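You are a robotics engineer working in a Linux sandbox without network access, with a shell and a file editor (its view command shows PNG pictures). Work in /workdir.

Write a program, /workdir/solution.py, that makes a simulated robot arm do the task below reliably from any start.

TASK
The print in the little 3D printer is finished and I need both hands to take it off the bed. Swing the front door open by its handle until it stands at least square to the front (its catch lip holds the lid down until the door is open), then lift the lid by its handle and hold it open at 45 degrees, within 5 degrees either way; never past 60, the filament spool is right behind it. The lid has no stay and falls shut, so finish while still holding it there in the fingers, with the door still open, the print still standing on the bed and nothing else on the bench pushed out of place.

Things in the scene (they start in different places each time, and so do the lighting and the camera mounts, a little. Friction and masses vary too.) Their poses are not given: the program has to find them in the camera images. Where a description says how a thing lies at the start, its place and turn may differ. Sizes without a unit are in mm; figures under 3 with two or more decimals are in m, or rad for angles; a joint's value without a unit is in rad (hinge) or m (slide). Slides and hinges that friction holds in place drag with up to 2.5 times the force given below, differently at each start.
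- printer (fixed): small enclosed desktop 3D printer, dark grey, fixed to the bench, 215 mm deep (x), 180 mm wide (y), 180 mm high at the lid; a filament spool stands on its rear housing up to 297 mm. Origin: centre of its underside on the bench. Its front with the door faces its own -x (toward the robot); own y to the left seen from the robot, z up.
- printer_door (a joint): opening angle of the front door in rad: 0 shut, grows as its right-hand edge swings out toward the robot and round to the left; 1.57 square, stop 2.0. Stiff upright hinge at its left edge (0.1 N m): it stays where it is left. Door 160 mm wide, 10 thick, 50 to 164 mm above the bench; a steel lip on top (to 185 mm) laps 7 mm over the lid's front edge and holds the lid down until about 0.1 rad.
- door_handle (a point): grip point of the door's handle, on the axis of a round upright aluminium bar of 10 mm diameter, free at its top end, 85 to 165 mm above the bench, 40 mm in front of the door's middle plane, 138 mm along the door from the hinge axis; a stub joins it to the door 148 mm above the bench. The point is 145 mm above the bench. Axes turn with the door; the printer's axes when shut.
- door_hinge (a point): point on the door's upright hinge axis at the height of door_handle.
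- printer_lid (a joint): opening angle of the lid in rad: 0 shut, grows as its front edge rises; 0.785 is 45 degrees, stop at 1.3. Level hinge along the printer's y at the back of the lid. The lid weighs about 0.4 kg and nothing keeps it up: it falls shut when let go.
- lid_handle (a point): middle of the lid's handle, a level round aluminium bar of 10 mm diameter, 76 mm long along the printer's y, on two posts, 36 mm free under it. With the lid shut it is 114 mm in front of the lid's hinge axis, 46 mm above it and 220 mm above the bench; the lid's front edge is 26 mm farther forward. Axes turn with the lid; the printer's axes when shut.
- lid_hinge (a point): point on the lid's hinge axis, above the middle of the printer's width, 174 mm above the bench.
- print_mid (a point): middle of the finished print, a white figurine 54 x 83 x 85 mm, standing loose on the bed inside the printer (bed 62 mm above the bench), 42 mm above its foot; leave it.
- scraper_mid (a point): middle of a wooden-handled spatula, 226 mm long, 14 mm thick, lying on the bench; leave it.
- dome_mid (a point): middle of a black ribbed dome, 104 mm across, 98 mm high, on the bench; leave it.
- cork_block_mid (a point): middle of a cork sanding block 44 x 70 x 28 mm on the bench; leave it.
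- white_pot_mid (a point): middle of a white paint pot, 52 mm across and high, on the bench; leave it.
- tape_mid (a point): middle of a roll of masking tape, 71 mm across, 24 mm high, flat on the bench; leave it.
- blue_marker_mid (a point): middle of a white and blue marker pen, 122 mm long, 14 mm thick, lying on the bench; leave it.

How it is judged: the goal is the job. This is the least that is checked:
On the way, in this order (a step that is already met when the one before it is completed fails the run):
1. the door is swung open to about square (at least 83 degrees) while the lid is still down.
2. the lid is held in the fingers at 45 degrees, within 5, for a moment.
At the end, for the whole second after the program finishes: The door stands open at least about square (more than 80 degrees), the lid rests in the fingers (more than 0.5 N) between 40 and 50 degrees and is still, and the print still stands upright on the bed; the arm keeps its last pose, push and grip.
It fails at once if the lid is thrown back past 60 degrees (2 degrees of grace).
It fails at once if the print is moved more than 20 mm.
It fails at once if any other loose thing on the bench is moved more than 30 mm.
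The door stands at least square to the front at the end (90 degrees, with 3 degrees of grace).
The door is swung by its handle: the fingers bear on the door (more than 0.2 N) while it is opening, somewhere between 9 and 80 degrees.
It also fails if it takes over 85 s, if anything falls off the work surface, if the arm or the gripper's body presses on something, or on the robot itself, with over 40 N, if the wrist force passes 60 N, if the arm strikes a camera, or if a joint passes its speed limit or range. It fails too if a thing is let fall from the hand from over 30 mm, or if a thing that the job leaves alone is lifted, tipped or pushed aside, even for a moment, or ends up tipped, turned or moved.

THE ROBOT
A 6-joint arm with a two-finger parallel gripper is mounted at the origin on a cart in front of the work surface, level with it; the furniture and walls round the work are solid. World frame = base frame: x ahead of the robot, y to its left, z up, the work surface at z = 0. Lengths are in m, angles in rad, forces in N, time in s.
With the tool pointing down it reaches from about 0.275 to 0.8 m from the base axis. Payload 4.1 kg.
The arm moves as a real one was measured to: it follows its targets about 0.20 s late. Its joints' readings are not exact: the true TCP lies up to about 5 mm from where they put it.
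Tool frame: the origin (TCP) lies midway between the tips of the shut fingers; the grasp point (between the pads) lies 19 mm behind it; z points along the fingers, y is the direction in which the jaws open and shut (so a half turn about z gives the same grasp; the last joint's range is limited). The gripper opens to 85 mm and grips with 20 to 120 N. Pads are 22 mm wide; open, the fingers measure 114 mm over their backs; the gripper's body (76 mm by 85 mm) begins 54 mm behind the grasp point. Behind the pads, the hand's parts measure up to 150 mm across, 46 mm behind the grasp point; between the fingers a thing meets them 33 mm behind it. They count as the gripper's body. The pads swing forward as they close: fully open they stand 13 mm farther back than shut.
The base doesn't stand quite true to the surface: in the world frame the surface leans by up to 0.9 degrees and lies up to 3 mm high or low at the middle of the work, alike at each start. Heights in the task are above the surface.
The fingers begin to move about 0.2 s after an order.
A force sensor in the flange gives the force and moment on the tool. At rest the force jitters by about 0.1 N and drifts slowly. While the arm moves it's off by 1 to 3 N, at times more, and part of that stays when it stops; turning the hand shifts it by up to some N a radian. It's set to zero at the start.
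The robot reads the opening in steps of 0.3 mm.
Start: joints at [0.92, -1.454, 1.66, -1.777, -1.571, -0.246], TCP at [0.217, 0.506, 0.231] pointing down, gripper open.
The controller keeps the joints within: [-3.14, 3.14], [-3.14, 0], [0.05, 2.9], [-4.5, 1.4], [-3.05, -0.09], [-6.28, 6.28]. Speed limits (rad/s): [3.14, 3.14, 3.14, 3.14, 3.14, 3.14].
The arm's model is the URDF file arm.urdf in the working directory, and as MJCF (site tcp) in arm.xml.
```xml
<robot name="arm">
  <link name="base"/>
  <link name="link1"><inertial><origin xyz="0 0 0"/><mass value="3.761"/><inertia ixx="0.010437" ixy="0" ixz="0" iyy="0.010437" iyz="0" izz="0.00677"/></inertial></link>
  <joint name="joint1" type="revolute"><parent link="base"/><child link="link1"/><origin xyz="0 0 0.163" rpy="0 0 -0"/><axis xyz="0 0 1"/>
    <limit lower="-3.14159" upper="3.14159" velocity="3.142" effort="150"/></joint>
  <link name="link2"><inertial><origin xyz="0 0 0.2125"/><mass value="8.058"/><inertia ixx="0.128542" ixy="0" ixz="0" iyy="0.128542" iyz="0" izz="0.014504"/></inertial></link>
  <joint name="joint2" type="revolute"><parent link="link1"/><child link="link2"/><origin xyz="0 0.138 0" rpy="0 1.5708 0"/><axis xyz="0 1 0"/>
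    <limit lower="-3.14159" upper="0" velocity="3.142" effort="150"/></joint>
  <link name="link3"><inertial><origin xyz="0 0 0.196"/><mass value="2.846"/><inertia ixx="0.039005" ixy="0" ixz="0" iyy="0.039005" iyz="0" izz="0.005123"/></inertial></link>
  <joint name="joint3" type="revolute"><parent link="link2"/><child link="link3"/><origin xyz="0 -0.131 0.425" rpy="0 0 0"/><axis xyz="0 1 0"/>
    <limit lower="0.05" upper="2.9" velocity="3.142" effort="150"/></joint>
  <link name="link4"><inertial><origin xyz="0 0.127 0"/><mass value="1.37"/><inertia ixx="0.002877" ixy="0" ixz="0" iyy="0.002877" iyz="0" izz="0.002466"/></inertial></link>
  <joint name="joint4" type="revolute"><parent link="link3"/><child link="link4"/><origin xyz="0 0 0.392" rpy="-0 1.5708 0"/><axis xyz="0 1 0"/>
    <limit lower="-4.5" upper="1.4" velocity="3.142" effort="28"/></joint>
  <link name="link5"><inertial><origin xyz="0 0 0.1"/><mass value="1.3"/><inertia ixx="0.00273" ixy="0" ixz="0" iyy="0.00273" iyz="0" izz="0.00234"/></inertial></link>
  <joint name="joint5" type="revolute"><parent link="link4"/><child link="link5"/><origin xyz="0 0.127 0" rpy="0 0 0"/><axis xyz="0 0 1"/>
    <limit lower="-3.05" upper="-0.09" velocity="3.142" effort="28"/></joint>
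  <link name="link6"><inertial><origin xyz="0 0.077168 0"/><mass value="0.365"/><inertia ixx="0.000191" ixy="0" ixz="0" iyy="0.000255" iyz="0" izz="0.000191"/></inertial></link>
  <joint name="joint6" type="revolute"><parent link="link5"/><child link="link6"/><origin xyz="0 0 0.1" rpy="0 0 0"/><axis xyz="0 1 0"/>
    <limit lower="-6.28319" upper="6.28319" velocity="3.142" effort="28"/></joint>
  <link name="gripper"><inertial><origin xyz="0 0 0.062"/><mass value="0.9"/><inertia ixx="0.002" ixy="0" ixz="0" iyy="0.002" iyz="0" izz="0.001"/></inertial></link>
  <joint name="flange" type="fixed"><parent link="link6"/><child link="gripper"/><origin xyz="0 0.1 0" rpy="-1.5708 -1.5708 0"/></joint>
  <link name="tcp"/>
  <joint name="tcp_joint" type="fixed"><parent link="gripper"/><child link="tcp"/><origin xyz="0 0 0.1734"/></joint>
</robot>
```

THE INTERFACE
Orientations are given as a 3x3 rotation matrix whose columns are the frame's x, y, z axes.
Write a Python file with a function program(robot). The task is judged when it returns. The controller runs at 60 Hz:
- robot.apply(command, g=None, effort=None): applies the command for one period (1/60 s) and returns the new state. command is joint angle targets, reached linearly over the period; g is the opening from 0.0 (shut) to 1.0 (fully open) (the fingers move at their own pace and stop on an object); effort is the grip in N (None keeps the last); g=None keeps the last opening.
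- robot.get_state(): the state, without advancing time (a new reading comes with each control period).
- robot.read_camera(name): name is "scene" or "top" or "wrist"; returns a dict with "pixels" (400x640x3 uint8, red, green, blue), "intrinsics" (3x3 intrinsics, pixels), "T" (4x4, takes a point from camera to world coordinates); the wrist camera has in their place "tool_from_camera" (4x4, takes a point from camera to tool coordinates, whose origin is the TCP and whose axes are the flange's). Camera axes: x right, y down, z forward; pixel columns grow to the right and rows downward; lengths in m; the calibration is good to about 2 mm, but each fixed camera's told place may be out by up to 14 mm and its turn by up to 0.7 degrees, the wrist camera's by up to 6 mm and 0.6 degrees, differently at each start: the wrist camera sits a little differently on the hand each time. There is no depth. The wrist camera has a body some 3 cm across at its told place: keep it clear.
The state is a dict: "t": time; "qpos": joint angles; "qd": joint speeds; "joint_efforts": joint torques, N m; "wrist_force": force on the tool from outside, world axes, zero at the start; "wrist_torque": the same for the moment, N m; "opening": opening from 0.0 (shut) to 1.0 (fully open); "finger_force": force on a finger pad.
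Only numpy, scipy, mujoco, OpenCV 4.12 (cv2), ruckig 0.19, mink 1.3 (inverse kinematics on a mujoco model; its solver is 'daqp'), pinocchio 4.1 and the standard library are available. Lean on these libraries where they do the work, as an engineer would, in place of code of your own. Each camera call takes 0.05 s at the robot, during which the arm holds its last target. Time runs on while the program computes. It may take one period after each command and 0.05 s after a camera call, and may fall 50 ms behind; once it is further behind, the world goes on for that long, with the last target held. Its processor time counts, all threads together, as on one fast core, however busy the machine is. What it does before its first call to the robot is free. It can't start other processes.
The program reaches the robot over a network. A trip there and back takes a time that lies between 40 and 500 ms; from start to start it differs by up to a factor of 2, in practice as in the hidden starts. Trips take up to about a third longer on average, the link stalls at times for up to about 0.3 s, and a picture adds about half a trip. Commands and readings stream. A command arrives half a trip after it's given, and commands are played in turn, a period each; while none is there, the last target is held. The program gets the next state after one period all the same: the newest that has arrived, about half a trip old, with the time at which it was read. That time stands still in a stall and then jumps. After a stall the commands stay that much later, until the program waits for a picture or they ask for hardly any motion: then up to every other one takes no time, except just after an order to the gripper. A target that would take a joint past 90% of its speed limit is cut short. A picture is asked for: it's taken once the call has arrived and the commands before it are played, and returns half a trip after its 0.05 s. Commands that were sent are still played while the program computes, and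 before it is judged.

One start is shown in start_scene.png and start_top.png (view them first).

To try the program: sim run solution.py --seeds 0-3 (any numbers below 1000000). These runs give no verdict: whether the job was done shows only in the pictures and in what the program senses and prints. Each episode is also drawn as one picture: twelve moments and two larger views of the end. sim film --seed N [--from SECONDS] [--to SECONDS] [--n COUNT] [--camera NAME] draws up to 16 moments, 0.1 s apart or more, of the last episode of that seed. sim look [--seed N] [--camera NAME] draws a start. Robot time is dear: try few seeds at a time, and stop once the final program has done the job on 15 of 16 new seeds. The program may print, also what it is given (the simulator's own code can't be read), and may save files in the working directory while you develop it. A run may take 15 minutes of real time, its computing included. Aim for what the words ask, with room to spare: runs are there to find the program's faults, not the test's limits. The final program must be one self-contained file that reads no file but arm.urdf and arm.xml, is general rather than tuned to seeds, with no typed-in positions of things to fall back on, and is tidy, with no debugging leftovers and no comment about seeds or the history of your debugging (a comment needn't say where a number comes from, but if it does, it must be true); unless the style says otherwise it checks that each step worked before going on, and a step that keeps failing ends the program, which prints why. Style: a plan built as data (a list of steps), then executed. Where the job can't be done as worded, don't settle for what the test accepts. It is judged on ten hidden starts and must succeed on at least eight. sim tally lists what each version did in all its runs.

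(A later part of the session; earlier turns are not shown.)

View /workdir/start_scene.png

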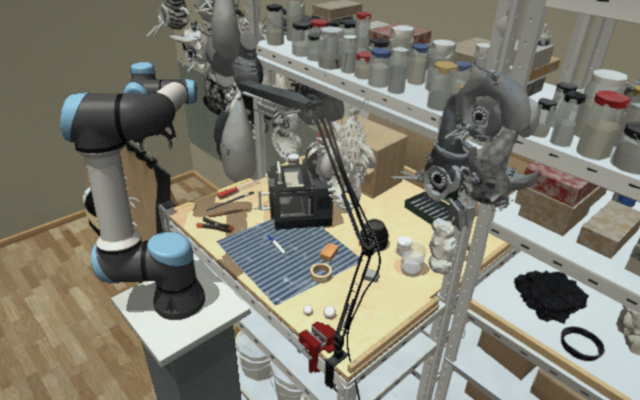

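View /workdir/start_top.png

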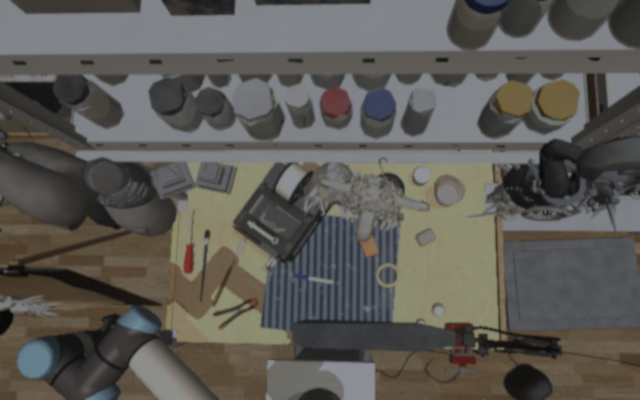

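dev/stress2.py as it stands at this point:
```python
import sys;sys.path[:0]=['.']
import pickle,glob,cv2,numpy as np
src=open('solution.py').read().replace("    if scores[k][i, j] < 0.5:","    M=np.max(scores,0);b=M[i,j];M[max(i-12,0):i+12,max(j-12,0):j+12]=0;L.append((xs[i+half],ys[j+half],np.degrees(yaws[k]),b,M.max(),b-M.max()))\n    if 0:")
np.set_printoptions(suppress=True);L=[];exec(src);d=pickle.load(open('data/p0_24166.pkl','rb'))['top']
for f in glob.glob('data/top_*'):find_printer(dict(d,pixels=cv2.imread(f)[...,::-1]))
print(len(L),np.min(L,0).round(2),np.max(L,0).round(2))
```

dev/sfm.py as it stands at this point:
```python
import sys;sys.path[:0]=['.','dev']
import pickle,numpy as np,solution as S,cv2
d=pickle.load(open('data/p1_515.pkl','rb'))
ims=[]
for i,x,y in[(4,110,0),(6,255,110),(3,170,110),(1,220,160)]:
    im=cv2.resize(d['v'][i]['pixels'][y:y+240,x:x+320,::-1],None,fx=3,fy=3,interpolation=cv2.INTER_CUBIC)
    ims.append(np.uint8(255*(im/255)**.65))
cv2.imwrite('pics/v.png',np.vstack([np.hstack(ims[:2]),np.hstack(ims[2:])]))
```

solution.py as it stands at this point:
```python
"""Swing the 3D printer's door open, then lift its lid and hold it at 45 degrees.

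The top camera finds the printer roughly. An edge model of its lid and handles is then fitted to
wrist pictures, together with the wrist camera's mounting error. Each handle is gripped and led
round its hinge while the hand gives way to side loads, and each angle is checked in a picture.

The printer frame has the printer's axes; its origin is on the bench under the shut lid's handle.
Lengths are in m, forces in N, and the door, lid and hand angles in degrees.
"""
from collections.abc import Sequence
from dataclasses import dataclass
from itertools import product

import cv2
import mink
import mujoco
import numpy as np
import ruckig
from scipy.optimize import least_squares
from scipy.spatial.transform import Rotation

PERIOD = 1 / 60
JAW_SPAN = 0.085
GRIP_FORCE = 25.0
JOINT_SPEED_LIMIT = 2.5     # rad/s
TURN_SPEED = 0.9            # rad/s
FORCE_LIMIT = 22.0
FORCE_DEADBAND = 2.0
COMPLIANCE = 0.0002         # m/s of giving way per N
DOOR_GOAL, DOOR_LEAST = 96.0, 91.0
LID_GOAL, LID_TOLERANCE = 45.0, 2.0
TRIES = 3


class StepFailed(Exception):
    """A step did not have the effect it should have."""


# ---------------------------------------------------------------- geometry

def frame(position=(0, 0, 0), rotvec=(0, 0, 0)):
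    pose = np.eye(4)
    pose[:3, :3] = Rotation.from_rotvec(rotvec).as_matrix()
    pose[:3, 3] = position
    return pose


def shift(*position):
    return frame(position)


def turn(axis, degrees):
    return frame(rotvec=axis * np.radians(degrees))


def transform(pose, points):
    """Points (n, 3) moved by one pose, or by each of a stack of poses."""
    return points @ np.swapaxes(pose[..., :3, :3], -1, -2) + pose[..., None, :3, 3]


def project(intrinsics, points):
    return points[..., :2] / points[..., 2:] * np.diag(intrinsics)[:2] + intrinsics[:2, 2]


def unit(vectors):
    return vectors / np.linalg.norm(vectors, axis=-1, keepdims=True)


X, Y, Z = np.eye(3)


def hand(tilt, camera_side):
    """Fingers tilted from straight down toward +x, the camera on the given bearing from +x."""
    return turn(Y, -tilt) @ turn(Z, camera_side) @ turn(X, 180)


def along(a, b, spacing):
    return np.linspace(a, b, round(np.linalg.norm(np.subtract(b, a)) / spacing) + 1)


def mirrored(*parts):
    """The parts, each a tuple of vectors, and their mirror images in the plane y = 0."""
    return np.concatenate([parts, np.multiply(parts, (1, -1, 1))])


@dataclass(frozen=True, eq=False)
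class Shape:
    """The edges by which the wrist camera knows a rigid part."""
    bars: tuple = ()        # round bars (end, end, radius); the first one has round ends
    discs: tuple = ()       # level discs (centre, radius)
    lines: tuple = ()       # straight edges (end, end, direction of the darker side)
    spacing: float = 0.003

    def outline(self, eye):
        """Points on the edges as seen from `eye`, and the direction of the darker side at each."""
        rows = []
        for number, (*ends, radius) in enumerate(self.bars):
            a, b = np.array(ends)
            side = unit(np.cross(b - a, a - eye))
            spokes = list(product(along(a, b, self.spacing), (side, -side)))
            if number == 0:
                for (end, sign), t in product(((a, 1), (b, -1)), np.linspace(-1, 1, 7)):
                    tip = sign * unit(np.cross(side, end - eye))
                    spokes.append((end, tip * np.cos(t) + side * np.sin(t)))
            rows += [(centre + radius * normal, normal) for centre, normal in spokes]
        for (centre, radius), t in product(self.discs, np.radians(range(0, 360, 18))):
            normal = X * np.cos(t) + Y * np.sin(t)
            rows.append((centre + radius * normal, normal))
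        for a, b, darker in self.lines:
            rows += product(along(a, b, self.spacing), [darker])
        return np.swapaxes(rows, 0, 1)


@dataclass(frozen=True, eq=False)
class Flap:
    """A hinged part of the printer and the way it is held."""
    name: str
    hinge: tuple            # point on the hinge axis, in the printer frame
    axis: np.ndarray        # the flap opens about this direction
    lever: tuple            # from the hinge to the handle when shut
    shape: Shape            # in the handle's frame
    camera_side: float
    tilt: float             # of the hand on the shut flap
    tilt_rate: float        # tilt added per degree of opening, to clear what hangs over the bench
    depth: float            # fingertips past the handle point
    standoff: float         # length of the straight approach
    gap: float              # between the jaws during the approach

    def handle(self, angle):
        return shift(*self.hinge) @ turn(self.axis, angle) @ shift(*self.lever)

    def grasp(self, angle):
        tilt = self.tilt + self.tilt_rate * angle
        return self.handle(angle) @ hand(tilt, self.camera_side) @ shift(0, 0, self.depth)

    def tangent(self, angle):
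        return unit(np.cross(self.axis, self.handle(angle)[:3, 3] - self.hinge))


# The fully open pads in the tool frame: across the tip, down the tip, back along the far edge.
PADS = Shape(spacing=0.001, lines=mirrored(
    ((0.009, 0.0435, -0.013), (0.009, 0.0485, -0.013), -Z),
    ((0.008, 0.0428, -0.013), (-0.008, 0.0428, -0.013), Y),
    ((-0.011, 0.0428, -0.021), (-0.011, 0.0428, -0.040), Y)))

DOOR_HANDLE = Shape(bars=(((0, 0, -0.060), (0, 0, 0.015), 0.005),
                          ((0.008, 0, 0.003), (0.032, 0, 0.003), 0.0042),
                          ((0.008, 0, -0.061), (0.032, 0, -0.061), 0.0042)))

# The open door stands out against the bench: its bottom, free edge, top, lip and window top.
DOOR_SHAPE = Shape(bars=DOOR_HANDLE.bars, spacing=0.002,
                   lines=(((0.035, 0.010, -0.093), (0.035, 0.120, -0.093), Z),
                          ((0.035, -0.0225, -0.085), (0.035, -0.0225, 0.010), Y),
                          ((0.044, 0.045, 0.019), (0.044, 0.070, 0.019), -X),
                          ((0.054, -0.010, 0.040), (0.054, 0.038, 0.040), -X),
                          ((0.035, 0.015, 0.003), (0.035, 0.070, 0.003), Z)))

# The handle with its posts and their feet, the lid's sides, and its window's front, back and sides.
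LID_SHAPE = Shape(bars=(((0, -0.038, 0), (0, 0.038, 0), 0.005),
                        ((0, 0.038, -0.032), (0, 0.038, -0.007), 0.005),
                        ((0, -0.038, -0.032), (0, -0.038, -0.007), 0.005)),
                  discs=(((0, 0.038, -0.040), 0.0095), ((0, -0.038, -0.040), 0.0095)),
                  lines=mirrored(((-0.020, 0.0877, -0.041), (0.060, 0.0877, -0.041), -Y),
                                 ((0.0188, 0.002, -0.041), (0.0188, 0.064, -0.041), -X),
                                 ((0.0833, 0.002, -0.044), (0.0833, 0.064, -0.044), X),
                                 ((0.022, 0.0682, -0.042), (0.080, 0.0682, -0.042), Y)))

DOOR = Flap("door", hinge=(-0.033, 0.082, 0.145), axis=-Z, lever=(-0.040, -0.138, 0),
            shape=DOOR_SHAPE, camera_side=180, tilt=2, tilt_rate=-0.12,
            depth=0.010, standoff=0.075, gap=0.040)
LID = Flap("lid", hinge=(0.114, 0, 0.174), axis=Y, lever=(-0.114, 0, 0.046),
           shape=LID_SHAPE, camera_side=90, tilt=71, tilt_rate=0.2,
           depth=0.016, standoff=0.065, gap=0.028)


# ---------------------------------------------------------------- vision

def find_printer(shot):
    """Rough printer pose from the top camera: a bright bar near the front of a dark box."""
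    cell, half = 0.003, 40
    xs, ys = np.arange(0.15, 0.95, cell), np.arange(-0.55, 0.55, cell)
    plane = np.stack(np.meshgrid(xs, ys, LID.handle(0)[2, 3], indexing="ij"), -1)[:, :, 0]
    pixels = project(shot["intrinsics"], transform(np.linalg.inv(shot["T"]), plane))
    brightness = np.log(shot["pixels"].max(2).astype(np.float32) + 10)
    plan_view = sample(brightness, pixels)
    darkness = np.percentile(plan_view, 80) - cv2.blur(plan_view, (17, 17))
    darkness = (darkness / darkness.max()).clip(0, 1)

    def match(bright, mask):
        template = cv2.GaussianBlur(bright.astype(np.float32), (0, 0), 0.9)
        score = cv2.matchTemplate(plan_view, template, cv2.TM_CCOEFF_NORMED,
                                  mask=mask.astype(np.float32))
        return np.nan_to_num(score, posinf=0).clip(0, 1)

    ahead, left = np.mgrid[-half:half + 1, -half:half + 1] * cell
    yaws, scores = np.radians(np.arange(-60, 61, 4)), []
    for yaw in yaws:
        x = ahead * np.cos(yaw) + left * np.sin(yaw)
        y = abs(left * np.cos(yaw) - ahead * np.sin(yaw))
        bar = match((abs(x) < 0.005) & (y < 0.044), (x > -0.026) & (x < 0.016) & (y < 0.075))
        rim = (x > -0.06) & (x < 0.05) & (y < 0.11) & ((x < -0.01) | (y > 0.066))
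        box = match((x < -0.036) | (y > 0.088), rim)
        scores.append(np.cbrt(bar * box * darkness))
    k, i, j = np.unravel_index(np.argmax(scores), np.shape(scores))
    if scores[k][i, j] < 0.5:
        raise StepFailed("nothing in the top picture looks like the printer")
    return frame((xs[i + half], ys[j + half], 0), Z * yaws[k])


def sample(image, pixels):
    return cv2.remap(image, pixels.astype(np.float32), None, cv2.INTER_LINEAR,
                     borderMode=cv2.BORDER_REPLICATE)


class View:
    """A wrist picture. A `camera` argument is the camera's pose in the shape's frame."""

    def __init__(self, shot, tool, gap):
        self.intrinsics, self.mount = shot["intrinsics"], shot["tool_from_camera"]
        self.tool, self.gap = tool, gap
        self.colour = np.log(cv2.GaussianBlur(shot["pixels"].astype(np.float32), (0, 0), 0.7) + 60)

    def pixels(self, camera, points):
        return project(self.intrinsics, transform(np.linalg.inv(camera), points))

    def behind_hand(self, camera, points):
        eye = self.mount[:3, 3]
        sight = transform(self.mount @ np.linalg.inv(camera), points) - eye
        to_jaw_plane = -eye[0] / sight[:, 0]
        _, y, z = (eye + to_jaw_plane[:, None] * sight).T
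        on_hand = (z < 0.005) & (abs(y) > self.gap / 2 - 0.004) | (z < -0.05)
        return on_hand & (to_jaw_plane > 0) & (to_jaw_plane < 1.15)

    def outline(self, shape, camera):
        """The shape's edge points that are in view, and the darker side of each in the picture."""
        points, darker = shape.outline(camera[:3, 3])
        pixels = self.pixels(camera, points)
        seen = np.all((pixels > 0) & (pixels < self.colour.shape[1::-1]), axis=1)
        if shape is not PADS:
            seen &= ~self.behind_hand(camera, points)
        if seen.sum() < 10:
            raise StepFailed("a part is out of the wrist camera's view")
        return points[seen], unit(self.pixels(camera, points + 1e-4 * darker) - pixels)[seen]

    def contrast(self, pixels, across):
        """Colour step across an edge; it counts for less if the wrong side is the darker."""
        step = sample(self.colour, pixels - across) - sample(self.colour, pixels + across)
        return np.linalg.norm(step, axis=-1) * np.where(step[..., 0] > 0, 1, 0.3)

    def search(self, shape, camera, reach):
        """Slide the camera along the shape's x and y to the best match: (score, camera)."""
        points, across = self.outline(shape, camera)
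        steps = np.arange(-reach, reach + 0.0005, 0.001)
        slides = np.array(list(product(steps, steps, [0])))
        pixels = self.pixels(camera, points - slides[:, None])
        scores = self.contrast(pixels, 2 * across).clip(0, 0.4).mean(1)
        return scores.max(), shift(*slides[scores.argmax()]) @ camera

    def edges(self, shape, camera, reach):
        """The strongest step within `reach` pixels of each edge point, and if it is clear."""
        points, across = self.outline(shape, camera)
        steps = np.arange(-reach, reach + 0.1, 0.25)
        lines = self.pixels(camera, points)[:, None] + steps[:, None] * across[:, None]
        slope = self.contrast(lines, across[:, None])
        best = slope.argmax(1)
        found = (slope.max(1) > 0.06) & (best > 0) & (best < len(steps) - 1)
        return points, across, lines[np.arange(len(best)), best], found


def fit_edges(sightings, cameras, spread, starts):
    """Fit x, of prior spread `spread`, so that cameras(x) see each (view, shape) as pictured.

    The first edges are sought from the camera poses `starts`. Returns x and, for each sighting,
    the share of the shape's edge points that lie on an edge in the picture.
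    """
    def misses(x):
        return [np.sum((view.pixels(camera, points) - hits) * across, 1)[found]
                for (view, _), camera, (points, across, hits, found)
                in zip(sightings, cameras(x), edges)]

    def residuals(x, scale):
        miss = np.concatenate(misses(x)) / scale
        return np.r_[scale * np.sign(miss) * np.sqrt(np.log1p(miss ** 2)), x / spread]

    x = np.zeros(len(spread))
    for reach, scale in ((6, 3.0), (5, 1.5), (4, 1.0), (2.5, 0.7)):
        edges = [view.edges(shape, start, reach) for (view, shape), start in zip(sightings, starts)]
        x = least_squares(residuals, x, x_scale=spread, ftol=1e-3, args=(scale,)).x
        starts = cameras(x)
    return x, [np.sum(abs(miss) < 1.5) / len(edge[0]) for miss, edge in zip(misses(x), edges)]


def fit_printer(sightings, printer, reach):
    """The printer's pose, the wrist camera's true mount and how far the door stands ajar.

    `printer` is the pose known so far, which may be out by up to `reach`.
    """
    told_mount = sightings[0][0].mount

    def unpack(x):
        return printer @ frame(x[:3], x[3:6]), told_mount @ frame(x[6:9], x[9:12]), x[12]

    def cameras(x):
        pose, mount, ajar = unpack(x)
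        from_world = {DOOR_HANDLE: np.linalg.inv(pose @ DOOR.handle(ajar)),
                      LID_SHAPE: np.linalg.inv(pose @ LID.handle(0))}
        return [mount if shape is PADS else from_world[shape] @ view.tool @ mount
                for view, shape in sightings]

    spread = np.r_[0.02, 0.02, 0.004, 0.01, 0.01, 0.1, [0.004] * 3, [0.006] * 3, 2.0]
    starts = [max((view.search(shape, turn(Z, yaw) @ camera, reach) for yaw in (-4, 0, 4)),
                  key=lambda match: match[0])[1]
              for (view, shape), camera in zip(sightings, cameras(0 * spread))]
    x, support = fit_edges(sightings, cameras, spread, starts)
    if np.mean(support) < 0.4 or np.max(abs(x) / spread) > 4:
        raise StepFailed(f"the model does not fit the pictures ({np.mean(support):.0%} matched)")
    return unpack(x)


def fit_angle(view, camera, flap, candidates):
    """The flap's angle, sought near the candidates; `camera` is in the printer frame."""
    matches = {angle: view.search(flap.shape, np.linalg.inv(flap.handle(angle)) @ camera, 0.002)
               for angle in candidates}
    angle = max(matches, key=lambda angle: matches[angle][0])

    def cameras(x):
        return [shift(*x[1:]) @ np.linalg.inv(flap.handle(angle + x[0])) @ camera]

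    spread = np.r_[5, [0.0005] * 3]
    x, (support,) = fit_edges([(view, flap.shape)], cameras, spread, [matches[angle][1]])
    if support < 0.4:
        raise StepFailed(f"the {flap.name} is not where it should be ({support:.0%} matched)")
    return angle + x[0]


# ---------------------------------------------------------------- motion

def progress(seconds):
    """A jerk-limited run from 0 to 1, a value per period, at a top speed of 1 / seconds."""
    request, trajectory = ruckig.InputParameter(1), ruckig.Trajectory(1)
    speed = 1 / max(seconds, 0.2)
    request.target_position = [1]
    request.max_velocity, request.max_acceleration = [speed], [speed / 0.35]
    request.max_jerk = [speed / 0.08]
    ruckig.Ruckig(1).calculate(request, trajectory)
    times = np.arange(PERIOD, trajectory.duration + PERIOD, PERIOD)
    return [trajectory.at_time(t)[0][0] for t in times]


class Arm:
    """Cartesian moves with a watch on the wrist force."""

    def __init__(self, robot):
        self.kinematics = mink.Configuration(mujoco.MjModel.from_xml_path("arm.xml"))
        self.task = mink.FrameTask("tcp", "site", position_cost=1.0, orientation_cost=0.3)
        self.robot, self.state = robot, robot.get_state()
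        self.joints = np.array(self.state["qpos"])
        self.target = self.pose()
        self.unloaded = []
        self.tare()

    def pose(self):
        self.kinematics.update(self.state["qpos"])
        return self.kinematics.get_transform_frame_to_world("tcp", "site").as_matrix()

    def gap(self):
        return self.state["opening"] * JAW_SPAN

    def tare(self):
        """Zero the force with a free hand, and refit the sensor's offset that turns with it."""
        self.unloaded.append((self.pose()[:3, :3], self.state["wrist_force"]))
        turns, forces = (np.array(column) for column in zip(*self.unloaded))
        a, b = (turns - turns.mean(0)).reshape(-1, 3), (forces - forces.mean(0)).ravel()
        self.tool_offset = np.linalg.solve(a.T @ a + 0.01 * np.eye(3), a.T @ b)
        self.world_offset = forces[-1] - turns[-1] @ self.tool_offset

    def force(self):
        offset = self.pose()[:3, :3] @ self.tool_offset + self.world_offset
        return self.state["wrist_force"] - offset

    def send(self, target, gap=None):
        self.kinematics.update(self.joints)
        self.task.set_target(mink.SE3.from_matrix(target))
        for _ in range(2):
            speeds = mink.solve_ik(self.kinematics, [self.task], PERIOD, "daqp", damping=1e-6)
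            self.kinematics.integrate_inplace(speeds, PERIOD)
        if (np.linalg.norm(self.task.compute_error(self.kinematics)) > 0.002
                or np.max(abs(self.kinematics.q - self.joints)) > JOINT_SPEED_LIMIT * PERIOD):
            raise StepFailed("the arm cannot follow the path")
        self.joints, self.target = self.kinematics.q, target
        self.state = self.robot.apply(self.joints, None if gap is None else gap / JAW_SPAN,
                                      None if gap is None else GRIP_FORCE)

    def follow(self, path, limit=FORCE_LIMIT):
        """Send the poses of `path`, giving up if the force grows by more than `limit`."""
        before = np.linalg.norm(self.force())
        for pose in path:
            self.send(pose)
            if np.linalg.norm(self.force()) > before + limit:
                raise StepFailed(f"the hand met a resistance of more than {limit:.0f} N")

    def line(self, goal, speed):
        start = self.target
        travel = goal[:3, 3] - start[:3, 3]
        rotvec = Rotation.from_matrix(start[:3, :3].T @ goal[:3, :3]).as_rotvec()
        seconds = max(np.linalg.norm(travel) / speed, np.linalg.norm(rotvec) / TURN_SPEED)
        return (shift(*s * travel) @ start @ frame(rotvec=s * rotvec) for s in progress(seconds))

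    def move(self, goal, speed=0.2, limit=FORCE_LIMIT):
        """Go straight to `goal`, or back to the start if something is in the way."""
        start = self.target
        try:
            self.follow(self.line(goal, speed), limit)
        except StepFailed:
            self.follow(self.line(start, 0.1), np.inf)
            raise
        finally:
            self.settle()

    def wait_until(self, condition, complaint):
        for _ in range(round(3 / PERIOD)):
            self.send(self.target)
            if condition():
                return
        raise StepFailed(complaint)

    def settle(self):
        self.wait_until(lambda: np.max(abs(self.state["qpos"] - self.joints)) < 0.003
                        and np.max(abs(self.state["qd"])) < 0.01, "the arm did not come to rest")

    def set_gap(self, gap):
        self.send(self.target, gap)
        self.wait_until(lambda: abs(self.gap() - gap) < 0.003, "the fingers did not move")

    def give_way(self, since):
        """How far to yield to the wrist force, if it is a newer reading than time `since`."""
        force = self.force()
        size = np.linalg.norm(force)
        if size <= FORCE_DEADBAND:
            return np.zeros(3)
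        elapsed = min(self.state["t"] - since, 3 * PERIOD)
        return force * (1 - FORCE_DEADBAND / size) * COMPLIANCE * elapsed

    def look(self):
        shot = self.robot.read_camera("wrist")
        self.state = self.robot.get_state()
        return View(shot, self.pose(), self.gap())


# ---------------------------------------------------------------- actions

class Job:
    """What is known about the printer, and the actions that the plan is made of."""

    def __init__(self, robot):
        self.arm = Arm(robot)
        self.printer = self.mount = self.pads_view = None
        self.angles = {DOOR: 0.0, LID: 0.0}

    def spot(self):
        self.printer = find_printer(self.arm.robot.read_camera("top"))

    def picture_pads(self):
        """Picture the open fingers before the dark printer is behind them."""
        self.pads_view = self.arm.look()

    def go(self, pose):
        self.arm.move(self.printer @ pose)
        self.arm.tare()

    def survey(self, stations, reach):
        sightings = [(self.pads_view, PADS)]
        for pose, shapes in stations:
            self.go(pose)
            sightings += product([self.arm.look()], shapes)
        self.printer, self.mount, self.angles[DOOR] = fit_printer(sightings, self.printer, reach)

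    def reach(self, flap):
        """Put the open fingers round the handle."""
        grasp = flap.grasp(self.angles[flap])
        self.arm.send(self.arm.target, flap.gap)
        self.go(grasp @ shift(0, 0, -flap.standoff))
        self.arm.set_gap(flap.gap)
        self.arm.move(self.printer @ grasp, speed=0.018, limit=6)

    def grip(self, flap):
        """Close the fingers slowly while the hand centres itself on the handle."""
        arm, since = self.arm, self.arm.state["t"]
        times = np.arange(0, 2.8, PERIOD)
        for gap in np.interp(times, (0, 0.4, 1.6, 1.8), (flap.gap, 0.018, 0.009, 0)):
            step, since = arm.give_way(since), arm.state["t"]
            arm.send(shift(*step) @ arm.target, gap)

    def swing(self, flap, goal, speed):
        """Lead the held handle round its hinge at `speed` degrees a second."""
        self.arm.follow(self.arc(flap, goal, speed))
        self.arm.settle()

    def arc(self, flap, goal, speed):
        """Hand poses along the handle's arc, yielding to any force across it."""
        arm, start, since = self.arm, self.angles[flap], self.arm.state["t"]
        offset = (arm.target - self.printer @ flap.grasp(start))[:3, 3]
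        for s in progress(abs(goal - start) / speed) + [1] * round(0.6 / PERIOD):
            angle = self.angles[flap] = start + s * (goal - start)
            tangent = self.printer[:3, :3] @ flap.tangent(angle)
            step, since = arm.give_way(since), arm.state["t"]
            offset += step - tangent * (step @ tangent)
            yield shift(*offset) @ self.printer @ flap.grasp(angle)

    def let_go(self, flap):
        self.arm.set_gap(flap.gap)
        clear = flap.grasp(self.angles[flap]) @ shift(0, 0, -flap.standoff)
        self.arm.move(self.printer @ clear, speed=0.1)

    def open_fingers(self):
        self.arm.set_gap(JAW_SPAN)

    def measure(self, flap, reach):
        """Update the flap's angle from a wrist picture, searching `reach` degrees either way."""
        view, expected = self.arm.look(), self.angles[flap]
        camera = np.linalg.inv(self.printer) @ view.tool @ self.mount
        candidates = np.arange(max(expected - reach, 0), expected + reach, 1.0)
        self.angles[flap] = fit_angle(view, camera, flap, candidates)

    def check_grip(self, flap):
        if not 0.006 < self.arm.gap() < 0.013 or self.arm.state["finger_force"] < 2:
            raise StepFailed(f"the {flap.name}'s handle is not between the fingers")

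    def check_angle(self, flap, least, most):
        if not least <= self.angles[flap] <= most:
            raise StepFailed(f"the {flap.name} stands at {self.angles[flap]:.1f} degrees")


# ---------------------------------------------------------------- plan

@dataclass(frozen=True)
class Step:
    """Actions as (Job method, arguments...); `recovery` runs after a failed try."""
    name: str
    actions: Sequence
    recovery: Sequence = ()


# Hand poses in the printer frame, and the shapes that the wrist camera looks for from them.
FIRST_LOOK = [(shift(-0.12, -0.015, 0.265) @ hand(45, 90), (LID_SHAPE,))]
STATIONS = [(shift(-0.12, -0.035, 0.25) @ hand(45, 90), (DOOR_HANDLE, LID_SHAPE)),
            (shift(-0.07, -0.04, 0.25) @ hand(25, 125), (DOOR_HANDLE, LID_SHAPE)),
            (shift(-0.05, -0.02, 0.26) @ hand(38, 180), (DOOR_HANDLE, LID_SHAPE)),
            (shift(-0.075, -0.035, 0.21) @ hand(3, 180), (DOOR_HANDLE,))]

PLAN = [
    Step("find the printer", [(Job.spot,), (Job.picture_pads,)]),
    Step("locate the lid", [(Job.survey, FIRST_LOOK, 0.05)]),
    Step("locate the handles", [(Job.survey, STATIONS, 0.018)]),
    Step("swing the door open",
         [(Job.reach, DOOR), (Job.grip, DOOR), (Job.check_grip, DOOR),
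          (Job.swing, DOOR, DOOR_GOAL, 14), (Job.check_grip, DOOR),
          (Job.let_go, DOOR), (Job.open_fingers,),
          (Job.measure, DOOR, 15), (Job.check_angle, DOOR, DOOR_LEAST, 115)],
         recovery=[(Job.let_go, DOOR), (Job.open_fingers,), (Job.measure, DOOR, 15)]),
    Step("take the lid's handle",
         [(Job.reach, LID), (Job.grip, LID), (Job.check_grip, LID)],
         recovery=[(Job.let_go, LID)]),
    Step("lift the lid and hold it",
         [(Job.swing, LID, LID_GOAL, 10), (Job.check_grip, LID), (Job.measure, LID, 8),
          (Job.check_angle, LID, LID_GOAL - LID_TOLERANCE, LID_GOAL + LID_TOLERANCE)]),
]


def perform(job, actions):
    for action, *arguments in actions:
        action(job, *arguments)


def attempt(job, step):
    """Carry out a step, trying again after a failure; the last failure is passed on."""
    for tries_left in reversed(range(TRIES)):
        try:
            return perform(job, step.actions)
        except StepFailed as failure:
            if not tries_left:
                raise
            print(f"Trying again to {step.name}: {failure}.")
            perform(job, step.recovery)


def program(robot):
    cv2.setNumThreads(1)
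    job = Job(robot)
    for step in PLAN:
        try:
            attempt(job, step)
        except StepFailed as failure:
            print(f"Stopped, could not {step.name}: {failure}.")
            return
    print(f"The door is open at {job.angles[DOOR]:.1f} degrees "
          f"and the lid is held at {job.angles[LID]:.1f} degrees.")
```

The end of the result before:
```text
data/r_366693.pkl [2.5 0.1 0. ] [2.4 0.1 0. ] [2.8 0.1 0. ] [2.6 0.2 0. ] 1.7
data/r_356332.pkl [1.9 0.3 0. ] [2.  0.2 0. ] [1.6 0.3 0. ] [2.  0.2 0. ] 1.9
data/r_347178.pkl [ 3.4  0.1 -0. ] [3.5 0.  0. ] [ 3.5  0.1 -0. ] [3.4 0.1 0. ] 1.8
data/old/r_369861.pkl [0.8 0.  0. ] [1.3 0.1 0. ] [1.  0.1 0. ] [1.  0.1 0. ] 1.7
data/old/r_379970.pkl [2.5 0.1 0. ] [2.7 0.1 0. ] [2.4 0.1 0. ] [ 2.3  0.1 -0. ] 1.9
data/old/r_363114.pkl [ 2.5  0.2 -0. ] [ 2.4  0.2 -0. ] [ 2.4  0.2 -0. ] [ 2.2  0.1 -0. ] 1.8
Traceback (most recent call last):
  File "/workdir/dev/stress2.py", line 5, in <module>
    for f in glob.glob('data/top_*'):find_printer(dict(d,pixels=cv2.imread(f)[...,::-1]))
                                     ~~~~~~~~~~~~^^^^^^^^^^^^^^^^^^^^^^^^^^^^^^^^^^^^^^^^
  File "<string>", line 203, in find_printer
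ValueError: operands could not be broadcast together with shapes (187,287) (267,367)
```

```bash
cd /workdir; sed -i 's/darkness = (darkness \/ darkness.max()).clip(0, 1)/darkness = (darkness \/ darkness.max()).clip(0, 1)[half:-half, half:-half]/' solution.py; echo 'L=np.array(L);print(L[np.argsort(L[:,5])[:5]].round(2))' >> dev/stress2.py; OMP_NUM_THREADS=1 python dev/stress2.py
```

```text
60 [  0.47   0.06 -40.     0.48   0.37   0.01] [  0.61   0.22 -16.     0.77   0.6    0.29]
[[  0.49   0.17 -36.     0.61   0.6    0.01]
 [  0.55   0.18 -40.     0.55   0.51   0.04]
 [  0.57   0.06 -32.     0.48   0.42   0.05]
 [  0.53   0.08 -20.     0.54   0.48   0.06]
 [  0.54   0.17 -36.     0.55   0.49   0.06]]
```

```bash
cd /workdir; cat > dev/stress2.py <<'E'
import sys;sys.path[:0]=['.']
import pickle,glob,cv2,numpy as np
src=open('solution.py').read()
import re
src=re.sub(r"    if scores\[k\]\[i, j\] < [\d.]+:","    M=np.max(scores,0);b=M[i,j];I.append((plan_view[half:-half,half:-half],M.copy()));M[max(i-12,0):i+12,max(j-12,0):j+12]=0;u,w=np.unravel_index(M.argmax(),M.shape);L.append((xs[i+half],ys[j+half],np.degrees(yaws[k]),b,M.max(),b-M.max(),xs[u+half],ys[w+half]))\n    if 0:",src)
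np.set_printoptions(suppress=True);L=[];I=[];exec(src);d=pickle.load(open('data/p0_24166.pkl','rb'))['top']
for f in glob.glob('data/top_*'):find_printer(dict(d,pixels=cv2.imread(f)[...,::-1]))
L=np.array(L);print(len(L),L.min(0).round(2),L.max(0).round(2));o=np.argsort(L[:,5]);print(L[o[:14]].round(2))
cv2.imwrite('pics/v.png',np.hstack([np.vstack([(I[k][0][::-1,::-1]-3)*100,I[k][1][::-1,::-1]**2*600]) for k in o[:6]]).clip(0,255).astype(np.uint8))
E
OMP_NUM_THREADS=1 python dev/stress2.py
```

View /workdir/pics/v.png

```text
60 [  0.47   0.06 -40.     0.48   0.37   0.01   0.27  -0.43] [  0.61   0.22 -16.     0.77   0.6    0.29   0.75   0.17]
[[  0.49   0.17 -36.     0.61   0.6    0.01   0.48   0.09]
 [  0.55   0.18 -40.     0.55   0.51   0.04   0.53   0.09]
 [  0.57   0.06 -32.     0.48   0.42   0.05   0.56  -0.01]
 [  0.53   0.08 -20.     0.54   0.48   0.06   0.28  -0.43]
 [  0.54   0.17 -36.     0.55   0.49   0.06   0.28  -0.42]
 [  0.58   0.08 -40.     0.54   0.47   0.07   0.27  -0.4 ]
 [  0.57   0.12 -24.     0.5    0.42   0.07   0.29  -0.05]
 [  0.54   0.12 -32.     0.57   0.49   0.08   0.27  -0.43]
 [  0.49   0.22 -32.     0.58   0.49   0.09   0.5    0.12]
 [  0.53   0.13 -36.     0.56   0.46   0.1    0.53   0.05]
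 [  0.53   0.12 -20.     0.55   0.45   0.1    0.3   -0.06]
 [  0.55   0.11 -32.     0.58   0.47   0.11   0.28  -0.41]
 [  0.52   0.14 -32.     0.6    0.49   0.11   0.27  -0.43]
 [  0.61   0.07 -32.     0.54   0.42   0.11   0.28  -0.43]]
```

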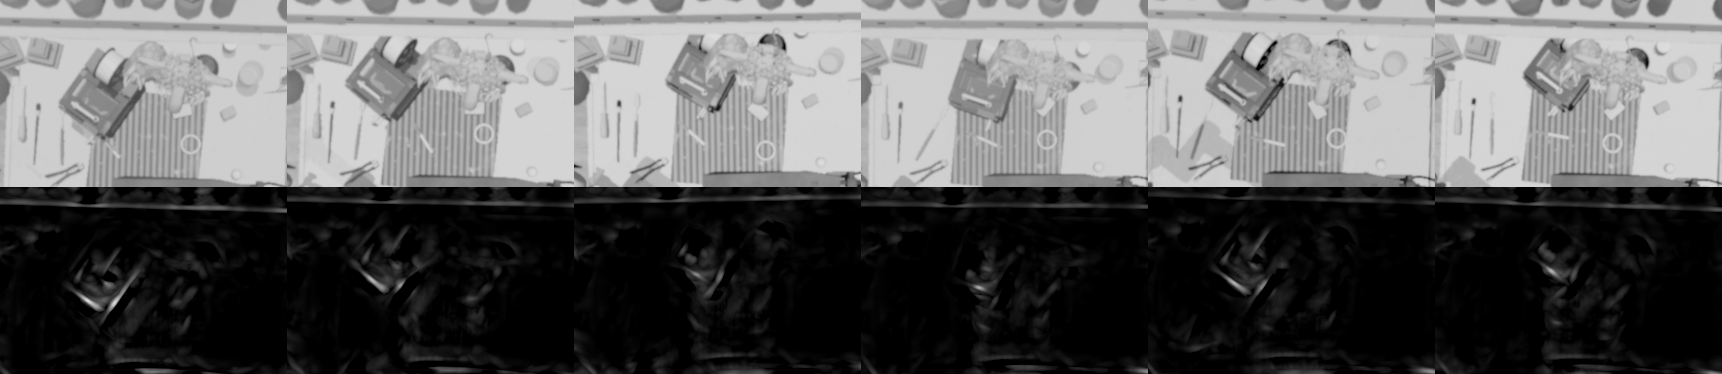

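```bash
cd /workdir; python - <<'E'
s=open('solution.py').read()
def rep(a,b):
    global s
    assert s.count(a)==1,a
    s=s.replace(a,b)
rep('''    brightness = np.log(shot["pixels"].max(2).astype(np.float32) + 10)
    plan_view = sample(brightness, pixels)''','''    plan_view = sample(shot["pixels"].max(2).astype(np.float32), pixels)''')
rep("np.cbrt(bar * box * darkness)","bar * np.sqrt(box * darkness)")
rep("scores[k][i, j] < 0.5:","scores[k][i, j] < 0.4:")
open('solution.py','w').write(s)
E
OMP_NUM_THREADS=1 python dev/stress2.py
```

```text
60 [  0.47   0.07 -40.     0.37   0.2    0.15   0.27  -0.43] [  0.61   0.22 -16.     0.7    0.38   0.42   0.8    0.39]
[[  0.57   0.07 -32.     0.37   0.22   0.15   0.8   -0.21]
 [  0.49   0.17 -36.     0.5    0.34   0.16   0.48   0.09]
 [  0.58   0.08 -36.     0.46   0.3    0.16   0.27  -0.41]
 [  0.53   0.08 -20.     0.46   0.29   0.17   0.28  -0.43]
 [  0.61   0.07 -32.     0.42   0.24   0.18   0.8   -0.2 ]
 [  0.57   0.12 -24.     0.43   0.24   0.18   0.8   -0.18]
 [  0.54   0.17 -36.     0.5    0.3    0.2    0.28  -0.42]
 [  0.54   0.13 -32.     0.5    0.3    0.2    0.27  -0.43]
 [  0.55   0.12 -28.     0.49   0.29   0.2    0.28  -0.41]
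 [  0.54   0.08 -28.     0.51   0.29   0.22   0.29  -0.42]
 [  0.57   0.09 -16.     0.5    0.27   0.22   0.27  -0.43]
 [  0.57   0.13 -24.     0.54   0.31   0.23   0.28  -0.42]
 [  0.55   0.13 -24.     0.51   0.28   0.23   0.28  -0.41]
 [  0.56   0.11 -24.     0.49   0.25   0.24   0.27  -0.42]]
```

```bash
cd /workdir; sed -i 's/scores\[k\]\[i, j\] < 0.4:/scores[k][i, j] < 0.25:/' solution.py; grep -n "scores\[k\]" solution.py; sim run solution.py --seeds 1000-1003
```

```text
204:    if scores[k][i, j] < 0.25:
seed 1000: ran (53.78 s, 2.81 s of it while the program computed)
  peaks (forces smoothed over 0.04 s; joint_speed as a share of its limit): {'wrist_N': 5.66, 'joint_speed': 0.45}
  printed:
    The door is open at 95.8 degrees and the lid is held at 44.8 degrees.
seed 1001: ran (54.52 s, 2.33 s of it while the program computed)
  peaks (forces smoothed over 0.04 s; joint_speed as a share of its limit): {'wrist_N': 6.21, 'joint_speed': 0.55}
  printed:
    The door is open at 95.6 degrees and the lid is held at 44.8 degrees.
seed 1002: ran (53.29 s, 2.47 s of it while the program computed)
  peaks (forces smoothed over 0.04 s; joint_speed as a share of its limit): {'wrist_N': 6.42, 'joint_speed': 0.52}
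  printed:
    The door is open at 95.8 degrees and the lid is held at 44.8 degrees.
seed 1003: ran (53.43 s, 2.59 s of it while the program computed)
  peaks (forces smoothed over 0.04 s; joint_speed as a share of its limit): {'wrist_N': 6.81, 'joint_speed': 0.53}
  printed:
    The door is open at 95.7 degrees and the lid is held at 44.8 degrees.
seed 1000 drawn, picture: /workdir/pics/film_19_1000.png
seed 1001 drawn, picture: /workdir/pics/film_19_1001.png
seed 1002 drawn, picture: /workdir/pics/film_19_1002.png
seed 1003 drawn, picture: /workdir/pics/film_19_1003.png
4 run
```

View /workdir/pics/film_19_1000.png

```bash
cd /workdir; sim tally solution.py; ls pics | grep film_2
```

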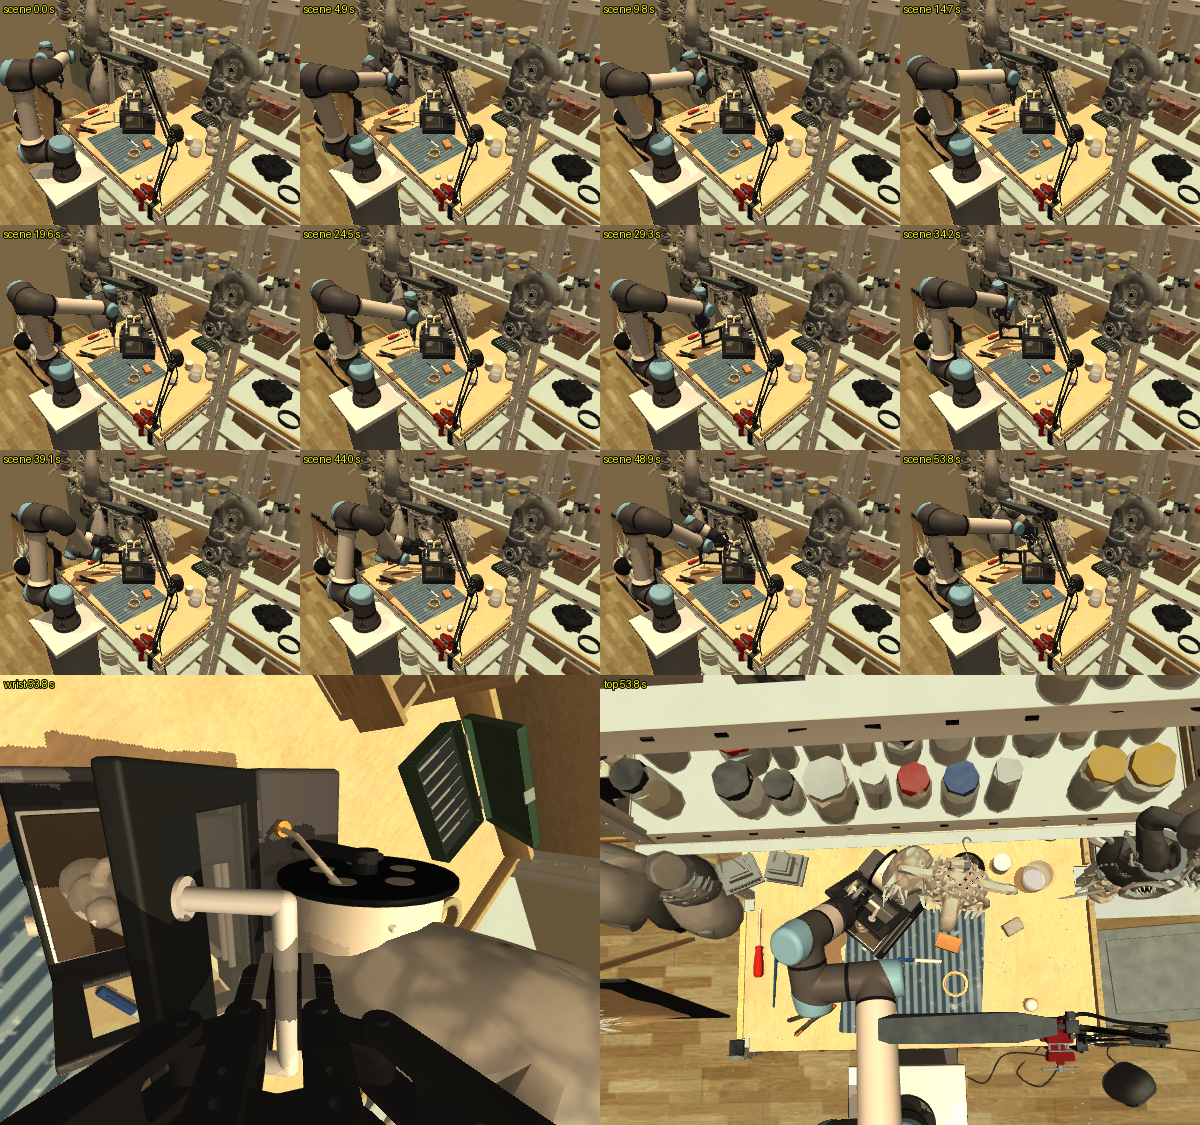

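```text
version 1, dev/probe0.py: 3 runs, on seeds 0-2; peak wrist force 0 N, highest fall 0 mm, largest shift of a thing to be left alone 0 mm
version 2, dev/probe1.py: 2 runs, on seeds 0-1; peak wrist force 1 N, highest fall 0 mm, largest shift of a thing to be left alone 0 mm
version 3, dev/run.py: 3 runs, on seeds 0-2; peak wrist force 62 N, highest fall 0 mm, largest shift of a thing to be left alone 0 mm
version 4, dev/run.py: 2 runs, on seeds 1-2; peak wrist force 0 N, highest fall 0 mm, largest shift of a thing to be left alone 0 mm
version 5, dev/run.py: 2 runs, on seeds 1-2; peak wrist force 8 N, highest fall 0 mm, largest shift of a thing to be left alone 0 mm
version 6, dev/run.py: 3 runs, on seeds 11,17,23; peak wrist force 7 N, highest fall 0 mm, largest shift of a thing to be left alone 0 mm
version 7, solution.py as it stands: 4 runs, on seeds 1000-1003; peak wrist force 7 N, highest fall 0 mm, largest shift of a thing to be left alone 0 mm
```

```bash
cd /workdir; sim run solution.py --seeds 1004-1009 | grep -v 'drawn\|printed' | tee /tmp/a; if [ $(grep -c 'lid is held' /tmp/a) = 6 ]; then sim run solution.py --seeds 1010-1015 | grep -v 'drawn\|printed'; fi; sim tally solution.py | tail -1
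python - <<'E'
import cv2,glob,numpy as np
T=[]
for f in sorted(glob.glob('pics/film_*_10??.png'),key=lambda f:f[-8:]):
    im=cv2.imread(f);t=np.hstack([cv2.resize(im[490:620,970:1100],(260,260),interpolation=cv2.INTER_CUBIC),cv2.resize(im[675:,:600],(347,260))]);cv2.putText(t,f[-8:-4],(4,250),0,.7,(0,0,255),2);T.append(t)
while len(T)%3:T.append(T[0]*0)
cv2.imwrite('pics/v.png',np.vstack([np.hstack(T[i:i+3]) for i in range(0,len(T),3)]))
E
```

View /workdir/pics/v.png

```text
seed 1004: ran (54.47 s, 2.73 s of it while the program computed)
  peaks (forces smoothed over 0.04 s; joint_speed as a share of its limit): {'wrist_N': 6.13, 'joint_speed': 0.54}
    The door is open at 95.7 degrees and the lid is held at 44.8 degrees.
seed 1005: ran (54.53 s, 2.73 s of it while the program computed)
  peaks (forces smoothed over 0.04 s; joint_speed as a share of its limit): {'wrist_N': 8.95, 'joint_speed': 0.48}
    The door is open at 95.9 degrees and the lid is held at 44.9 degrees.
seed 1006: ran (53.33 s, 2.81 s of it while the program computed)
  peaks (forces smoothed over 0.04 s; joint_speed as a share of its limit): {'wrist_N': 7.27, 'joint_speed': 0.47}
    The door is open at 95.8 degrees and the lid is held at 44.7 degrees.
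seed 1007: ran (53.41 s, 2.6 s of it while the program computed)
  peaks (forces smoothed over 0.04 s; joint_speed as a share of its limit): {'wrist_N': 7.4, 'joint_speed': 0.53}
    The door is open at 96.1 degrees and the lid is held at 44.5 degrees.
seed 1008: ran (54.98 s, 2.43 s of it while the program computed)
  peaks (forces smoothed over 0.04 s; joint_speed as a share of its limit): {'wrist_N': 6.28, 'joint_speed': 0.58}
    The door is open at 95.9 degrees and the lid is held at 44.8 degrees.
seed 1009: ran (52.17 s, 2.74 s of it while the program computed)
  peaks (forces smoothed over 0.04 s; joint_speed as a share of its limit): {'wrist_N': 4.8, 'joint_speed': 0.54}
    The door is open at 95.9 degrees and the lid is held at 44.7 degrees.
6 run
seed 1010: ran (52.49 s, 2.58 s of it while the program computed)
  peaks (forces smoothed over 0.04 s; joint_speed as a share of its limit): {'wrist_N': 7.87, 'joint_speed': 0.49}
    The door is open at 96.2 degrees and the lid is held at 44.8 degrees.
seed 1011: ran (54.33 s, 2.48 s of it while the program computed)
  peaks (forces smoothed over 0.04 s; joint_speed as a share of its limit): {'wrist_N': 6.91, 'joint_speed': 0.43}
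    The door is open at 96.0 degrees and the lid is held at 44.7 degrees.
seed 1012: ran (52.68 s, 2.73 s of it while the program computed)
  peaks (forces smoothed over 0.04 s; joint_speed as a share of its limit): {'wrist_N': 7.24, 'joint_speed': 0.48}
    The door is open at 96.2 degrees and the lid is held at 44.5 degrees.
seed 1013: ran (52.7 s, 2.59 s of it while the program computed)
  peaks (forces smoothed over 0.04 s; joint_speed as a share of its limit): {'wrist_N': 5.11, 'joint_speed': 0.51}
    The door is open at 96.0 degrees and the lid is held at 44.7 degrees.
seed 1014: ran (53.68 s, 2.63 s of it while the program computed)
  peaks (forces smoothed over 0.04 s; joint_speed as a share of its limit): {'wrist_N': 7.89, 'joint_speed': 0.58}
    The door is open at 96.1 degrees and the lid is held at 44.7 degrees.
seed 1015: ran (52.63 s, 2.67 s of it while the program computed)
  peaks (forces smoothed over 0.04 s; joint_speed as a share of its limit): {'wrist_N': 6.32, 'joint_speed': 0.54}
    The door is open at 95.8 degrees and the lid is held at 44.7 degrees.
6 run
version 7, solution.py as it stands: 16 runs, on seeds 1000-1015; peak wrist force 9 N, highest fall 0 mm, largest shift of a thing to be left alone 0 mm
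```

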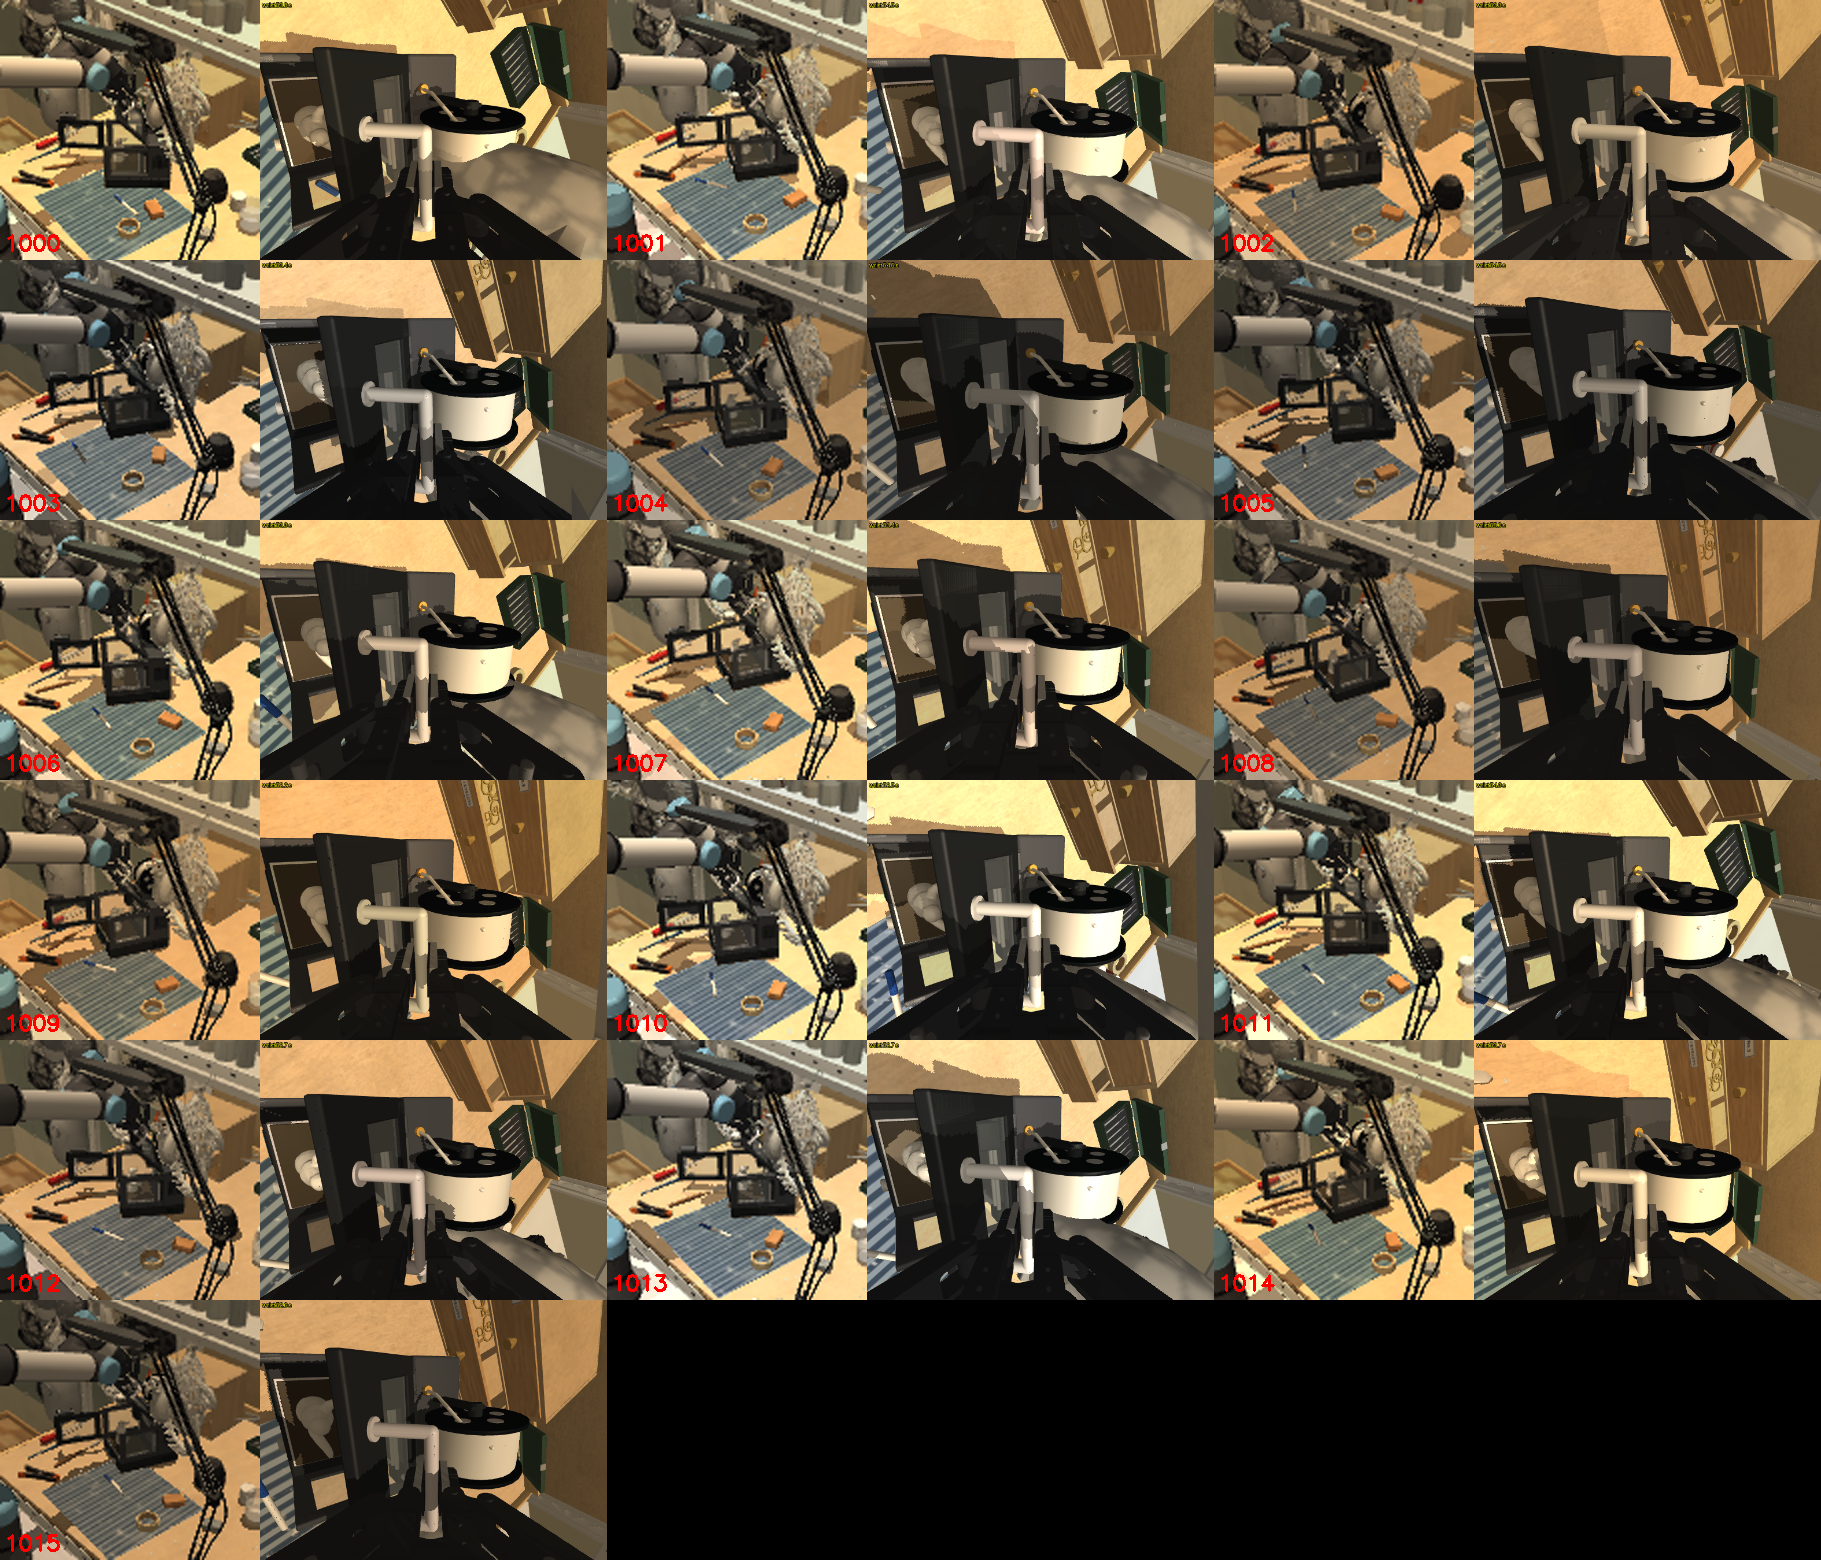

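```bash
cd /workdir; grep -n -i 'seed\|pickle\|debug\|open(\|print(\|^import\|^from' solution.py; wc -l solution.py; sim tally solution.py | tail -1
```

```text
10:from collections.abc import Sequence
11:from dataclasses import dataclass
12:from itertools import product
14:import cv2
15:import mink
16:import mujoco
17:import numpy as np
18:import ruckig
19:from scipy.optimize import least_squares
20:from scipy.spatial.transform import Rotation
582:            print(f"Trying again to {step.name}: {failure}.")
593:            print(f"Stopped, could not {step.name}: {failure}.")
595:    print(f"The door is open at {job.angles[DOOR]:.1f} degrees "
596 solution.py
version 7, solution.py as it stands: 16 runs, on seeds 1000-1015; peak wrist force 9 N, highest fall 0 mm, largest shift of a thing to be left alone 0 mm
```

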